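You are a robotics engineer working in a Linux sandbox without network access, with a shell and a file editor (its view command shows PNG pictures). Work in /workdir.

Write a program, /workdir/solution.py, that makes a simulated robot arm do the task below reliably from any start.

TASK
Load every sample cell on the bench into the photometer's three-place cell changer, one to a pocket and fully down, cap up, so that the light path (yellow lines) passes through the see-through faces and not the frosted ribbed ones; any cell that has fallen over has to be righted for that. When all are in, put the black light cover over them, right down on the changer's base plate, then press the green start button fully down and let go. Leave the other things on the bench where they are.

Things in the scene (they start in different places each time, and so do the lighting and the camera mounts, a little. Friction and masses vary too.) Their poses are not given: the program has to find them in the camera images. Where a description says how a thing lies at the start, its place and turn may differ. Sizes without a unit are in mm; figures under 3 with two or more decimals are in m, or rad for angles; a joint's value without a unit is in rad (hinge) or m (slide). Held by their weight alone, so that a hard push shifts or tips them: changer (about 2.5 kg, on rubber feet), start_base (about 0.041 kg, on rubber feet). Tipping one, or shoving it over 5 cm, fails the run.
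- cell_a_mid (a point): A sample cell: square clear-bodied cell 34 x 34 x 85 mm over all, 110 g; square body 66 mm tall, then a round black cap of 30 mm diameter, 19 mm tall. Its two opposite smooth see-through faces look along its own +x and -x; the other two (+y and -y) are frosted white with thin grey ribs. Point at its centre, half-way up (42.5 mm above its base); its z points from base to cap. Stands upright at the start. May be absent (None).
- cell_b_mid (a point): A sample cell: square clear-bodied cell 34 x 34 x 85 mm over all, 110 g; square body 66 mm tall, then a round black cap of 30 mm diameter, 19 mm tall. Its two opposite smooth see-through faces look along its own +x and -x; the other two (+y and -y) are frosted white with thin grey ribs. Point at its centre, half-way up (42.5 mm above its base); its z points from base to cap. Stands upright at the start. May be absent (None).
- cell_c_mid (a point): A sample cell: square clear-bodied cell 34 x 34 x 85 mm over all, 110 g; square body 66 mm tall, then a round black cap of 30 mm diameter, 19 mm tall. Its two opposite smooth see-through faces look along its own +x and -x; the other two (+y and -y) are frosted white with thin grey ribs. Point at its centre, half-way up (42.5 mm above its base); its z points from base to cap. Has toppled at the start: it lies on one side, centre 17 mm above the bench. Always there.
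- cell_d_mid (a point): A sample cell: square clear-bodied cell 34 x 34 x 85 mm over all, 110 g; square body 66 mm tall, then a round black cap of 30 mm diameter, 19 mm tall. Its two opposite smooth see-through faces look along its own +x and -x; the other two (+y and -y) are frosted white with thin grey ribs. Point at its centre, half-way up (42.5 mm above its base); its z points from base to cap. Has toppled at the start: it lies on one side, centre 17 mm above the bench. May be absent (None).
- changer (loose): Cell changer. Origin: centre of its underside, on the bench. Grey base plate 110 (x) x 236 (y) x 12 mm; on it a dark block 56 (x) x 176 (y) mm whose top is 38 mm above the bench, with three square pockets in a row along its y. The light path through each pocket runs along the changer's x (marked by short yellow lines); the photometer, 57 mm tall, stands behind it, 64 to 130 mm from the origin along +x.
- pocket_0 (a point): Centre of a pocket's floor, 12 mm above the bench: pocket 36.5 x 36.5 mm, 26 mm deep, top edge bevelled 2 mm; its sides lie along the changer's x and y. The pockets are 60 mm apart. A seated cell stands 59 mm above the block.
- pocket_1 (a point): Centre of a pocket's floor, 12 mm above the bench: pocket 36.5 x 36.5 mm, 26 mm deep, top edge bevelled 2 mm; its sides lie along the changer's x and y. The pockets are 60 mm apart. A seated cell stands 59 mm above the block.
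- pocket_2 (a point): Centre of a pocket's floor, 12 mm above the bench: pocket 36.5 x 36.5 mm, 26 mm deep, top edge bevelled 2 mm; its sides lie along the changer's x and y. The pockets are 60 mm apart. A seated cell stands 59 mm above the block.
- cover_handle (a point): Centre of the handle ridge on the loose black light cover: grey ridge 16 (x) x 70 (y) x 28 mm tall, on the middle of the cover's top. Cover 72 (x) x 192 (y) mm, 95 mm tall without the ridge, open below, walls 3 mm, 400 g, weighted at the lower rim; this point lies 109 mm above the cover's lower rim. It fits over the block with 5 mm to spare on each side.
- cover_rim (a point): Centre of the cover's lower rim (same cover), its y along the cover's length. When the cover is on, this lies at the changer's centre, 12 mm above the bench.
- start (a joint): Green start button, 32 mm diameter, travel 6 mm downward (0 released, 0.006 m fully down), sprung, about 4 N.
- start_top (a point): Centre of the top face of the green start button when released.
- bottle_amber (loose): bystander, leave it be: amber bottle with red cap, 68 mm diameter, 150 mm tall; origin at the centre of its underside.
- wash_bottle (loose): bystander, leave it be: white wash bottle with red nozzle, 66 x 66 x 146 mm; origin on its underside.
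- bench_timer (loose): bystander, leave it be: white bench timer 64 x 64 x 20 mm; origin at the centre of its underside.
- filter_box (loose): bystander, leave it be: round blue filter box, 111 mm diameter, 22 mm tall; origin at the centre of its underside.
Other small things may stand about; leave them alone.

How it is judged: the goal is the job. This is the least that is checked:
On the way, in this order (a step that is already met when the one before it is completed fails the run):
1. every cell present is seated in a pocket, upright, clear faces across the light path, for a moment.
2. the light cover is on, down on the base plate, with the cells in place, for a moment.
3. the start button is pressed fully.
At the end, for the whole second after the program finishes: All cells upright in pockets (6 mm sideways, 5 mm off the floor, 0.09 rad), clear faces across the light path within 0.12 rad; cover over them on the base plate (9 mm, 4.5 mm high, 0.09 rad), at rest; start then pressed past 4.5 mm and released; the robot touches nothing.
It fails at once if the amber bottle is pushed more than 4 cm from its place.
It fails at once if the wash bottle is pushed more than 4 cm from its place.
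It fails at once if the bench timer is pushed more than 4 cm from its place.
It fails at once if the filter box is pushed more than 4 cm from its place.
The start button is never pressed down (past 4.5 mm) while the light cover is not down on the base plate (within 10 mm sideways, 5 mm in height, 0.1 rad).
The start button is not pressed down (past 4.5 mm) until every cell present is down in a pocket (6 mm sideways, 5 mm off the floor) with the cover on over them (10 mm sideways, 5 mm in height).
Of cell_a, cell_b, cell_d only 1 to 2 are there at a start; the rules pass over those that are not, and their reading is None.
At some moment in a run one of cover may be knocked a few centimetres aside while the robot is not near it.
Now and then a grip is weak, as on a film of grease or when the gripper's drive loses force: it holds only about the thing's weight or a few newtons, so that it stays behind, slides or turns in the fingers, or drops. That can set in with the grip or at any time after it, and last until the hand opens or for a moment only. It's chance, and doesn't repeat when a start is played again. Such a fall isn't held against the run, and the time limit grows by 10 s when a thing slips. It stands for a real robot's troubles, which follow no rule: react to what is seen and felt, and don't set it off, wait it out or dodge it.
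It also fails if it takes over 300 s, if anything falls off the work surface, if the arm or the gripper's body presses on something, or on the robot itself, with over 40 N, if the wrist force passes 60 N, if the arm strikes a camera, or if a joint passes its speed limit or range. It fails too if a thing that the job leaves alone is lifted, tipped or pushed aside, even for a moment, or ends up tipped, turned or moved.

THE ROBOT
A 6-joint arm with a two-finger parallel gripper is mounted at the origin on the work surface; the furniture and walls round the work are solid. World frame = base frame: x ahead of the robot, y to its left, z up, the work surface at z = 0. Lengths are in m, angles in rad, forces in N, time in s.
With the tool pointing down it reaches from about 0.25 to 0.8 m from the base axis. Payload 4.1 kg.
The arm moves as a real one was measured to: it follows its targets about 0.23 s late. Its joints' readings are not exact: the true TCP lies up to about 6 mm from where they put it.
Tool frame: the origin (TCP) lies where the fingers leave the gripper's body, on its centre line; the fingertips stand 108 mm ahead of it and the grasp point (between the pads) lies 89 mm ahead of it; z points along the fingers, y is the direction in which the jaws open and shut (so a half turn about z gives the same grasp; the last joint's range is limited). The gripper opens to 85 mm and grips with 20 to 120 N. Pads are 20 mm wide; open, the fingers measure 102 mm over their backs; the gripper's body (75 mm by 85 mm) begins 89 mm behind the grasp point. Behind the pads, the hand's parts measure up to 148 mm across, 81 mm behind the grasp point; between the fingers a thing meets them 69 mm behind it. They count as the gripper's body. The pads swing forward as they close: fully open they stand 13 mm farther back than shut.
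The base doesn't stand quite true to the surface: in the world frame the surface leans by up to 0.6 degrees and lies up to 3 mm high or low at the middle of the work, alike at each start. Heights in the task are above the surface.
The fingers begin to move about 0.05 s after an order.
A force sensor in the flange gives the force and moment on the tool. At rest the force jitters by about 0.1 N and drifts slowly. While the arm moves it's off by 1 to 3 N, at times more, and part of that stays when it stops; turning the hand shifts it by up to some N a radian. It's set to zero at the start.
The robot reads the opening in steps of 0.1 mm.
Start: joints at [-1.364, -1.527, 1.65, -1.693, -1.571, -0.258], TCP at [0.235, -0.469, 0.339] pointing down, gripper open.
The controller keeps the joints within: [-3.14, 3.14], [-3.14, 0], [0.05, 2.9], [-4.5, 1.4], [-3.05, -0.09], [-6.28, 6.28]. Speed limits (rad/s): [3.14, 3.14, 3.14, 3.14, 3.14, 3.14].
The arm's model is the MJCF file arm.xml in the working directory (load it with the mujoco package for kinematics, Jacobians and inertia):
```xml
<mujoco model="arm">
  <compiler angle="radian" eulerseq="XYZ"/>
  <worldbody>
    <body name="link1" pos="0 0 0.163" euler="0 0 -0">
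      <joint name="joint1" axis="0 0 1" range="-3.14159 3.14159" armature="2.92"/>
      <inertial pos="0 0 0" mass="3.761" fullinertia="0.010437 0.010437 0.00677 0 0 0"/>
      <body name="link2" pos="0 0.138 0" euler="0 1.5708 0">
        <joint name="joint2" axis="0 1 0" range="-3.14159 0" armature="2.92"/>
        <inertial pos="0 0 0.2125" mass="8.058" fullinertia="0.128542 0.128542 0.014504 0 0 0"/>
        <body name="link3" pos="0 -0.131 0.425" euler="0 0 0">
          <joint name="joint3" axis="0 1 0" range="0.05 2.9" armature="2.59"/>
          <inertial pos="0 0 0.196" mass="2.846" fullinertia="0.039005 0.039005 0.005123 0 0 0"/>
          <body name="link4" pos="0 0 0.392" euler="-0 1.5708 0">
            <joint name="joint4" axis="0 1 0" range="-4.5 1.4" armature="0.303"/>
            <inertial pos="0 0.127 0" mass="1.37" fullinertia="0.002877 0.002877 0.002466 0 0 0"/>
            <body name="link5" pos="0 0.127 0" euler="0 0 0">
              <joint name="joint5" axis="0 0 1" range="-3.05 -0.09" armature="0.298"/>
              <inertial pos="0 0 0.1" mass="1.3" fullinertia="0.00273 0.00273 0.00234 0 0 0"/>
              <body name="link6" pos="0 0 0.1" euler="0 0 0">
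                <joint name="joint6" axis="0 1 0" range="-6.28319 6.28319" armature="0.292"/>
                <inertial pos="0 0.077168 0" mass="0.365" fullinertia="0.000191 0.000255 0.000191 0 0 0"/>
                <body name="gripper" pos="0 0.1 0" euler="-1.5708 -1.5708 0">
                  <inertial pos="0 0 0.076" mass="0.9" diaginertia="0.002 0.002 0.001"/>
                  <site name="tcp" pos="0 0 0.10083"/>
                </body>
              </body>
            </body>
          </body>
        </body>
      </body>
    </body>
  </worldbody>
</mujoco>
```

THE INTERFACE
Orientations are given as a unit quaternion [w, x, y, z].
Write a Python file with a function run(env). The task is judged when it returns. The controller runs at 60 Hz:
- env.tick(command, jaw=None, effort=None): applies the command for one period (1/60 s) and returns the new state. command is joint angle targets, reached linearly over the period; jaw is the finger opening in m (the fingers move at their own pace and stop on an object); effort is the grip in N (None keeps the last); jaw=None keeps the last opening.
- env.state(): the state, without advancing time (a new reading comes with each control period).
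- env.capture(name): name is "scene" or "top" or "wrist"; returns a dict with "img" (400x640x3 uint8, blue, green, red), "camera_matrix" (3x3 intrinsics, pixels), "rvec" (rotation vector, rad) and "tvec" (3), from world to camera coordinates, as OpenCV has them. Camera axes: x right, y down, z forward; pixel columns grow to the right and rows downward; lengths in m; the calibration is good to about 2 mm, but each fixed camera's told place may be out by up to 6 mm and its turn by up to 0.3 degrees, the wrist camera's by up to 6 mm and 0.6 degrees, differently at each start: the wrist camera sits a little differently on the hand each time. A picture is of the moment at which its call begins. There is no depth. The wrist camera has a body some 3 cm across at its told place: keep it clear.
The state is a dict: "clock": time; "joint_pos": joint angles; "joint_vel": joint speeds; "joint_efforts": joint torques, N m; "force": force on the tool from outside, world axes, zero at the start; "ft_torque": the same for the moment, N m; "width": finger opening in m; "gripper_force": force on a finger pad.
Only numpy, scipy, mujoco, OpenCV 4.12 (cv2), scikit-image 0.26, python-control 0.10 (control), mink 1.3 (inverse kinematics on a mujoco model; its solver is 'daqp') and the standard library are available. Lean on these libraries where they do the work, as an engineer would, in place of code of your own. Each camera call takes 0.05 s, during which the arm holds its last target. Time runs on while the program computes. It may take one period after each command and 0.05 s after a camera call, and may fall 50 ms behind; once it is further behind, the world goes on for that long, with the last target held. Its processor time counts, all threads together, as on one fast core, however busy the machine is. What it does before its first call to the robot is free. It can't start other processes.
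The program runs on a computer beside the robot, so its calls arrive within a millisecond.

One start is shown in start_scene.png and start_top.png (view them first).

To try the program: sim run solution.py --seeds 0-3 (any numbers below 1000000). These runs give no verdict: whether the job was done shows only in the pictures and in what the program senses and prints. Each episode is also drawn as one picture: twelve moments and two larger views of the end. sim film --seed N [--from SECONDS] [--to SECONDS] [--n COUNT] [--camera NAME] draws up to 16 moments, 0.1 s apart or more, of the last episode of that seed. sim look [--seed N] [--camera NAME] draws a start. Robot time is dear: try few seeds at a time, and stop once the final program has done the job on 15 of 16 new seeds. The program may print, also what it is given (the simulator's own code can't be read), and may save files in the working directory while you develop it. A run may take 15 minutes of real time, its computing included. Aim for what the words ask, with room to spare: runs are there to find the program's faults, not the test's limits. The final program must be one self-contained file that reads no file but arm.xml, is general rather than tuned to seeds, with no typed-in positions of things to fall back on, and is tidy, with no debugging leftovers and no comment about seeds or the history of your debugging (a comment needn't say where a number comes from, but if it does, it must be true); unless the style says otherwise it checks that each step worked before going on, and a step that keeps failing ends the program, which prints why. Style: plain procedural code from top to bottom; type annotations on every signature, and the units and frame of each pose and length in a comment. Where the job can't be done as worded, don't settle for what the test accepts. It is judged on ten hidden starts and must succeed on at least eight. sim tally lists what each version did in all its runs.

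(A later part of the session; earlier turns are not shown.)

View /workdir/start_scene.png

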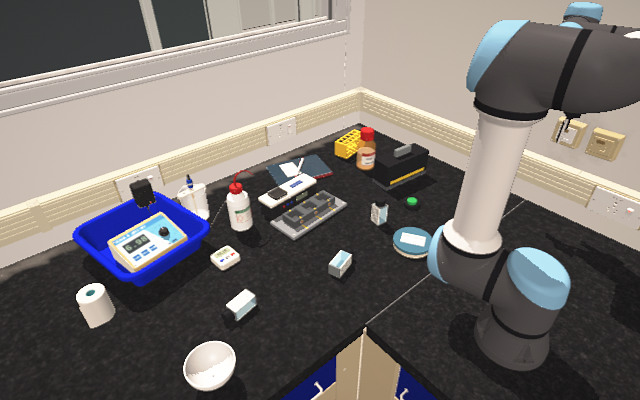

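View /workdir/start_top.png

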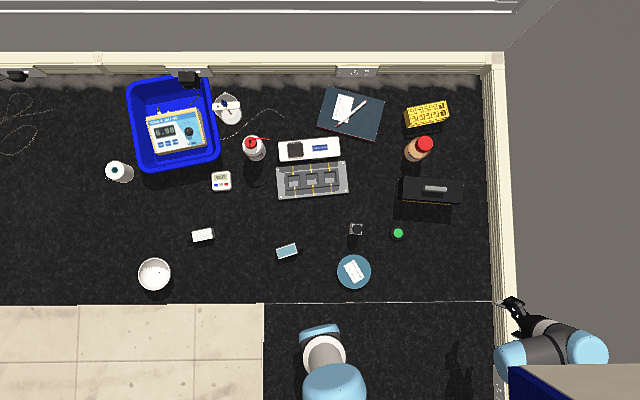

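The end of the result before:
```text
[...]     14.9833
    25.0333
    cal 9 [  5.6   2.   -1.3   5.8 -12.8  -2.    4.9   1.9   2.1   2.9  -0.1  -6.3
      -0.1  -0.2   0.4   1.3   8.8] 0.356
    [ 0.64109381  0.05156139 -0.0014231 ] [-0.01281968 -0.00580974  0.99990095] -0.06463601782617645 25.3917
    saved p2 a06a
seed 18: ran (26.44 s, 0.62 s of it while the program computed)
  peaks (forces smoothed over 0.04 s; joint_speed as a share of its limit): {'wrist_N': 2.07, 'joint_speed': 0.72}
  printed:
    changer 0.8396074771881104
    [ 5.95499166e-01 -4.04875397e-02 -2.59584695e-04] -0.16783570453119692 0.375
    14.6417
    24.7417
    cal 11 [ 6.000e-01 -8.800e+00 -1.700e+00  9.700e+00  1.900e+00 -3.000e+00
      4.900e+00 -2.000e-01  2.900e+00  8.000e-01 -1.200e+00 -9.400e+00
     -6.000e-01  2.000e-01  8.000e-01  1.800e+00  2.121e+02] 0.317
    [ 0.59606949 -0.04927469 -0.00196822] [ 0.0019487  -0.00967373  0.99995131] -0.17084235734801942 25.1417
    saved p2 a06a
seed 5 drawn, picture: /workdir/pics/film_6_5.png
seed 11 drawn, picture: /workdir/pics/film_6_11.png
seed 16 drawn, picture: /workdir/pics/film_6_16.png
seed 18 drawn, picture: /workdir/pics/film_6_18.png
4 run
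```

```bash
cd /workdir; sed -i "s/k=hashlib.*/k=hashlib.md5(s.shots[1]['img'].tobytes()).hexdigest()[:4]/" dev/rec.py
cat > dev/off.py <<'E'
import pickle,time,sys,glob
class Env:
    def __init__(s,c): s.c=c
    def state(s): return s.c['s']
    def capture(s,n): return s.c
def load(f):
    shots,log=pickle.load(open(f,'rb'))
    robot=connect(Env(shots[0])); V=[]
    for c in shots: robot.env=Env(c); V.append(capture(robot,c['name']))
    return robot,V,shots,log
def draw(v,p,ol,im=None,k=2):
    if im is None: im=cv2.resize(v.image*(0.6+0.4*v.clear[...,None]),None,fx=k,fy=k,interpolation=cv2.INTER_CUBIC).clip(0,255).astype(np.uint8)
    r,_=match_edges(v,p,ol,2)
    for a,b in zip(project(v.matrix,v.camera,apply(p,r[:,:3])),r[:,3:5]):
        cv2.circle(im,tuple(np.int32((a+.5)*k)),1,(0,0,255),-1);cv2.circle(im,tuple(np.int32((b+.5)*k)),1,(0,255,0),-1)
    return im
def mont(ims,n,name='dev/a.png'):
    ims=[np.clip(i,0,255).astype(np.uint8) for i in ims]; ims=[i if i.ndim==3 else cv2.cvtColor(i,cv2.COLOR_GRAY2BGR) for i in ims]
    ims+=[ims[0]*0]*(-len(ims)%n); cv2.imwrite(name,np.vstack([np.hstack(ims[i:i+n]) for i in range(0,len(ims),n)]))
np.set_printoptions(suppress=True,linewidth=160)
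E
cat > dev/t.py <<'E'
robot,V,shots,log=load('data/p2_a06a.pkl')
ch=spot_changer(V[1]); ch=calibrate(robot,V[3:],ch)
for v in V[3:]:
    r,n=match_edges(v,ch,changer_outline,2); e=edge_errors(v,v.camera,ch,r)
    q,ag=fit_outline([v],ch,changer_outline,[.01,.01,1e-4,1e-4,1e-4,.02],[3,2])
    print(n,len(r),np.median(np.abs(e)).round(2),((q-ch)[:3,3]*1e3).round(2),round(ag,2))
mont([draw(v,ch,changer_outline,k=1) for v in V[3:]],3)
E
cat dev/part1.py dev/part2.py dev/off.py dev/t.py > dev/x.py; python dev/x.py
```

View /workdir/dev/a.png

```text
changer 0.8448914885520935
cal 9 [  5.6   2.   -1.3   5.8 -12.8  -2.    4.9   1.9   2.1   2.9  -0.1  -6.3  -0.1  -0.2   0.4   1.3   8.8] 0.356
214 213 0.37 [ 0.24  0.2  -0.01] 0.89
194 194 0.38 [-0.02 -0.26 -0.  ] 0.87
214 214 0.38 [ 0.16 -0.07 -0.02] 0.81
163 161 0.4 [-0.18 -0.08 -0.  ] 0.87
214 212 0.41 [ 0.03 -0.03 -0.03] 0.89
194 192 0.41 [ 0.17  0.19 -0.01] 0.82
194 194 0.32 [ 0.09  0.14 -0.  ] 0.8
2 2 0.58 [-0.06 -0.74  0.  ] 0.1
3 3 0.22 [ 0.02  0.11 -0.  ] 0.15
2 2 0.32 [0.   0.04 0.  ] 0.1
172 172 0.27 [-0.01  0.05 -0.  ] 0.95
192 191 0.28 [ 0.21  0.06 -0.01] 0.95
```

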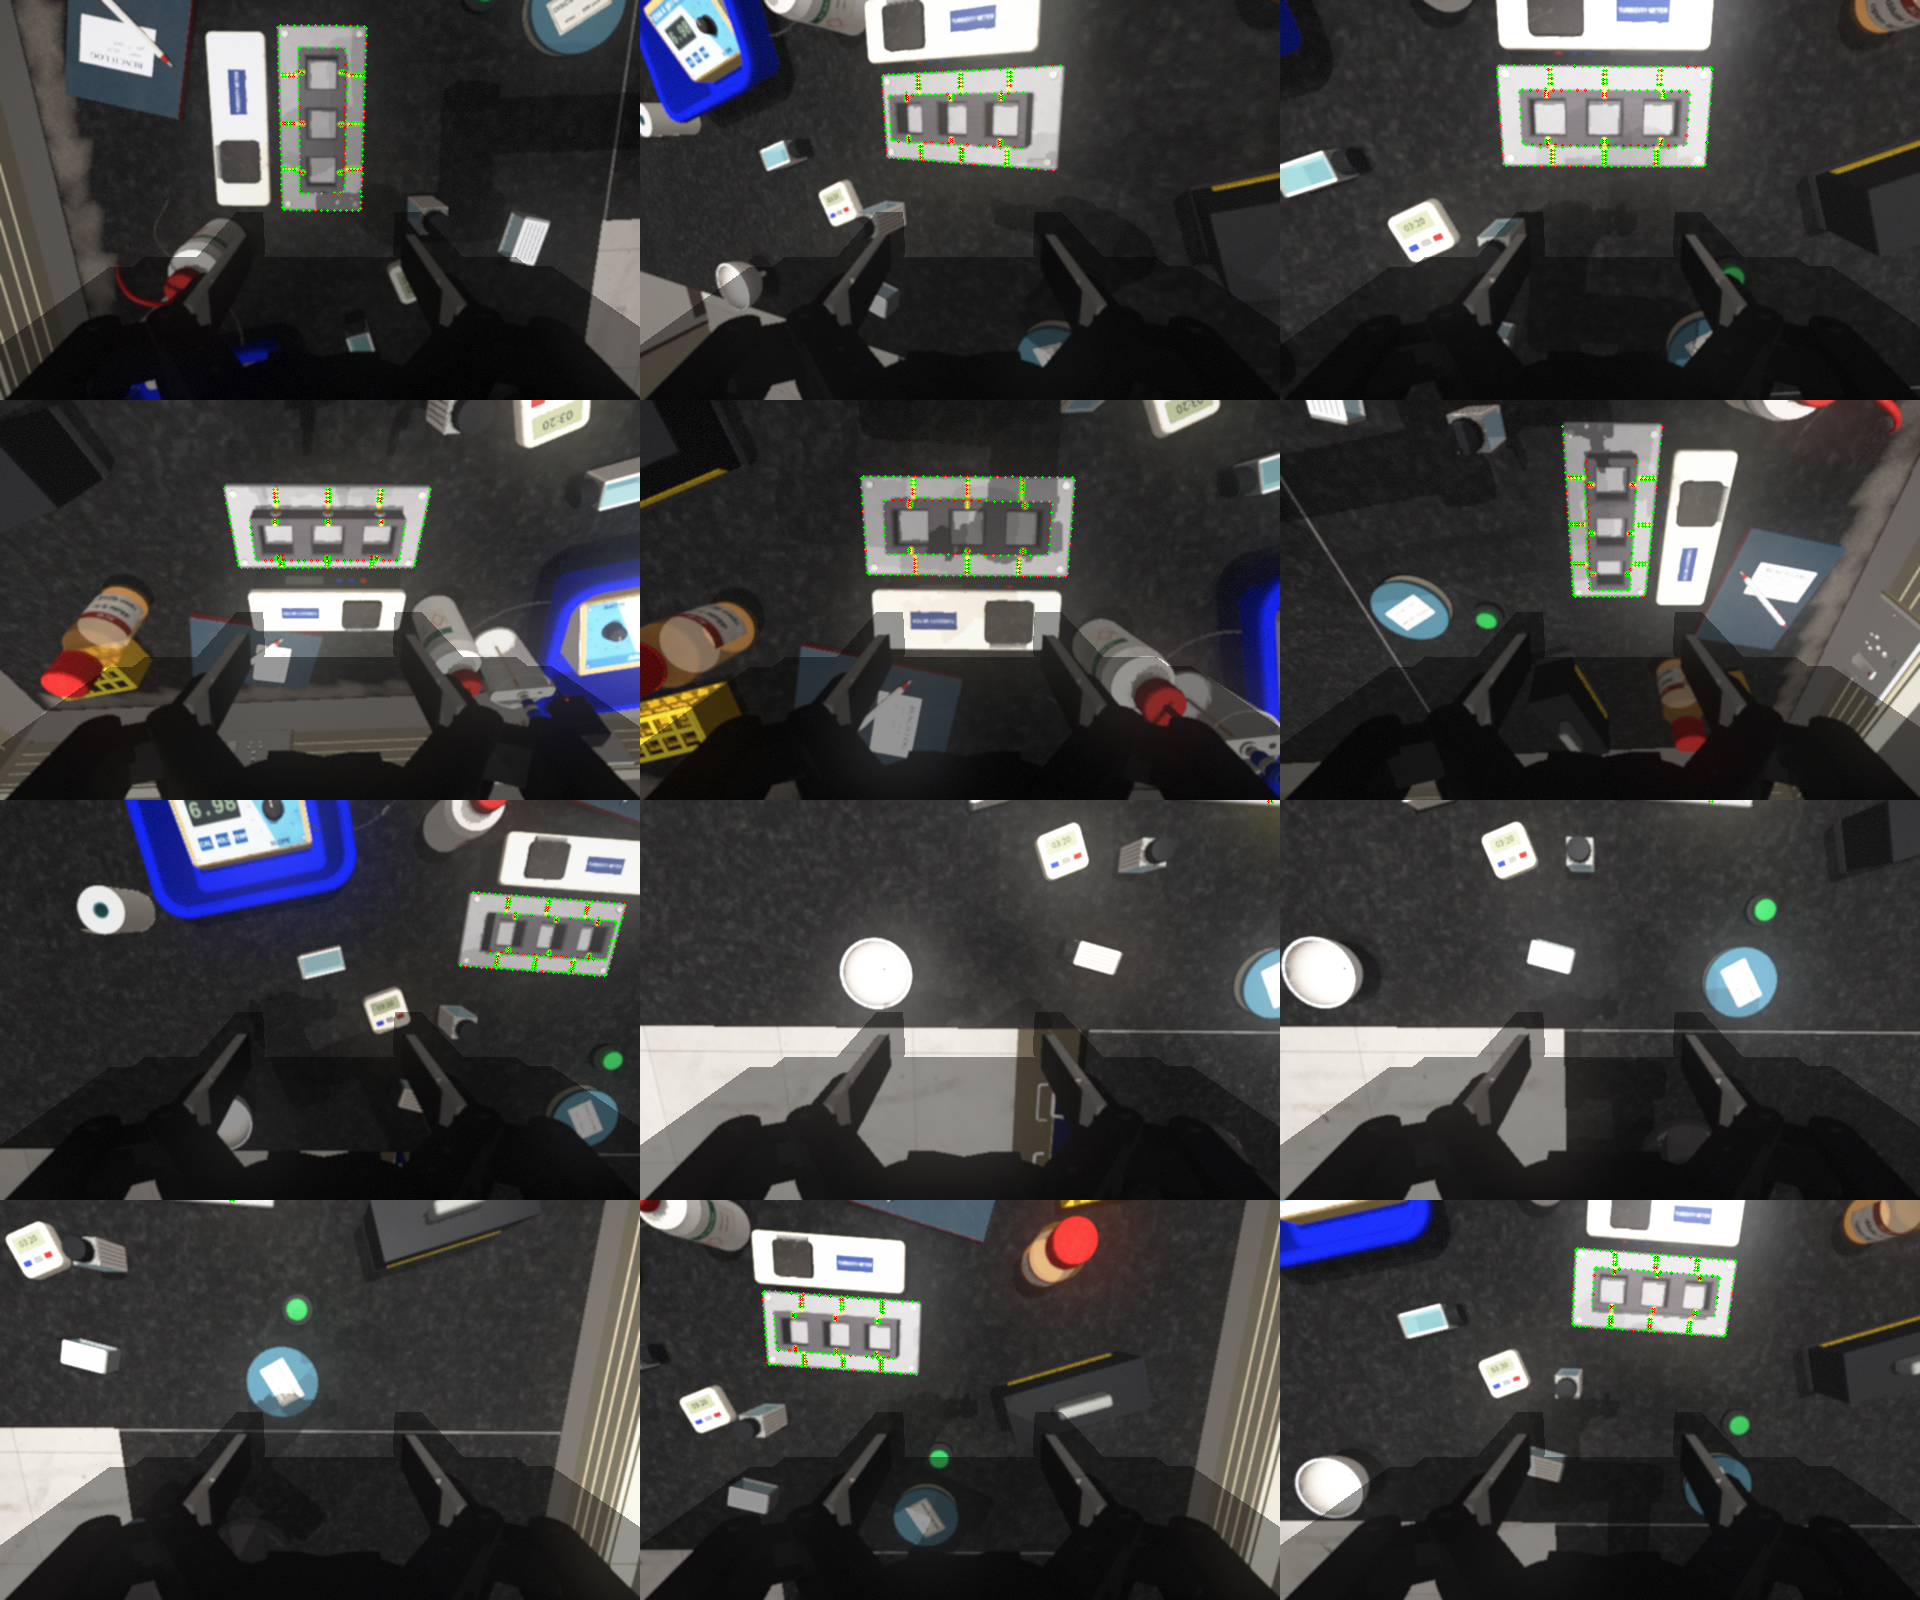

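```bash
cd /workdir; cat > dev/t.py <<'E'
robot,V,shots,log=load('data/p2_a06a.pkl')
ch=spot_changer(V[1]); ch=calibrate(robot,V[3:],ch)
W=V[3:]
for v in W[:7]:
    r,n=match_edges(v,ch,changer_outline,2); e=edge_errors(v,v.camera,ch,r); p=r[:,:3]
    ax,ay=np.abs(p[:,0]),np.abs(p[:,1])
    g={'px':(ax>.0549)&(p[:,2]<.02),'py':ay>.1179,'bx':(ax>.0279)&(p[:,2]>.02),'by':(np.abs(ay-.088)<1e-5)&(p[:,2]>.02),'yl':(ax<.054)&(ay<.07)&(p[:,2]<.02),'yb':(ax<.027)&(ay<.07)&(p[:,2]>.02)}
    print({k:np.median(e[m]).round(2).item() for k,m in g.items() if m.any()})
low=np.array([.15,-.55]);step=.005;shape=(160,250)
t=time.time()
def standing(v):
    b=cv2.GaussianBlur(v.image.max(axis=2),(0,0),.7); lev=np.percentile(b[v.clear][::7],35)
    return (b>1.4*lev+8),lev
F=[standing(v)[0] for v in W]; print([standing(v)[1].round() for v in W])
mont([f*200.*v.clear+(~v.clear)*60 for f,v in zip(F,W)],3,'dev/b.png')
F=[cv2.dilate(cv2.morphologyEx(f.astype(np.uint8),cv2.MORPH_CLOSE,np.ones((7,7))),np.ones((3,3))) for f in F]
P=[np.dstack([(1-f)*v.clear,v.clear]).astype(np.float32) for f,v in zip(F,W)]
zs=np.arange(.005,.17,.005)
S=np.array([sum(seen_from_above(v,p,low,shape,step,z) for v,p in zip(W,P)) for z in zs])
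print(time.time()-t)
ims=[]
for occ in [(S[...,0]<.5)&(S[...,1]>.5),(S[...,0]<.27*S[...,1])&(S[...,1]>.5),(S[...,0]<.27*S[...,1])&(S[...,1]>1.5)]:
    H=(occ*zs[:,None,None]).max(0); ims.append(cv2.applyColorMap((H*1500).astype(np.uint8),cv2.COLORMAP_JET))
ims.append((1-S[3,...,0]/(S[3,...,1]+1e-3))*255); ims+= [S[3,...,1]*30,S[-5,...,1]*30]
mont([cv2.resize(i[::-1,::-1],None,fx=3,fy=3,interpolation=0) for i in ims],2)
E
cat dev/part1.py dev/part2.py dev/off.py dev/t.py > dev/x.py; python dev/x.py
```

View /workdir/dev/a.png

View /workdir/dev/b.png

```text
changer 0.8448914885520935
cal 9 [  5.6   2.   -1.3   5.8 -12.8  -2.    4.9   1.9   2.1   2.9  -0.1  -6.3  -0.1  -0.2   0.4   1.3   8.8] 0.356
{'px': -0.28, 'py': -0.19, 'bx': -0.96, 'by': 0.1, 'yl': 0.41, 'yb': 0.62}
{'px': -0.19, 'py': -0.37, 'bx': -0.37, 'by': -0.06, 'yl': 0.5, 'yb': 0.9}
{'px': -0.3, 'py': -0.23, 'bx': -0.6, 'by': -0.11, 'yl': 0.34, 'yb': 0.94}
{'px': -0.39, 'py': -0.12, 'bx': -0.41, 'by': -0.2, 'yl': 0.53, 'yb': 0.78}
{'px': -0.36, 'py': -0.4, 'bx': -0.14, 'by': -0.18, 'yl': 0.47, 'yb': 0.6}
{'px': -0.22, 'py': -0.19, 'bx': -0.37, 'by': -0.17, 'yl': 0.53, 'yb': 0.76}
{'px': -0.16, 'py': -0.37, 'bx': -0.47, 'by': -0.02, 'yl': 0.52, 'yb': 0.7}
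[np.float32(37.0), np.float32(43.0), np.float32(48.0), np.float32(47.0), np.float32(37.0), np.float32(44.0), np.float32(41.0), np.float32(53.0), np.float32(53.0), np.float32(52.0), np.float32(48.0), np.float32(49.0)]
0.7154879570007324
```

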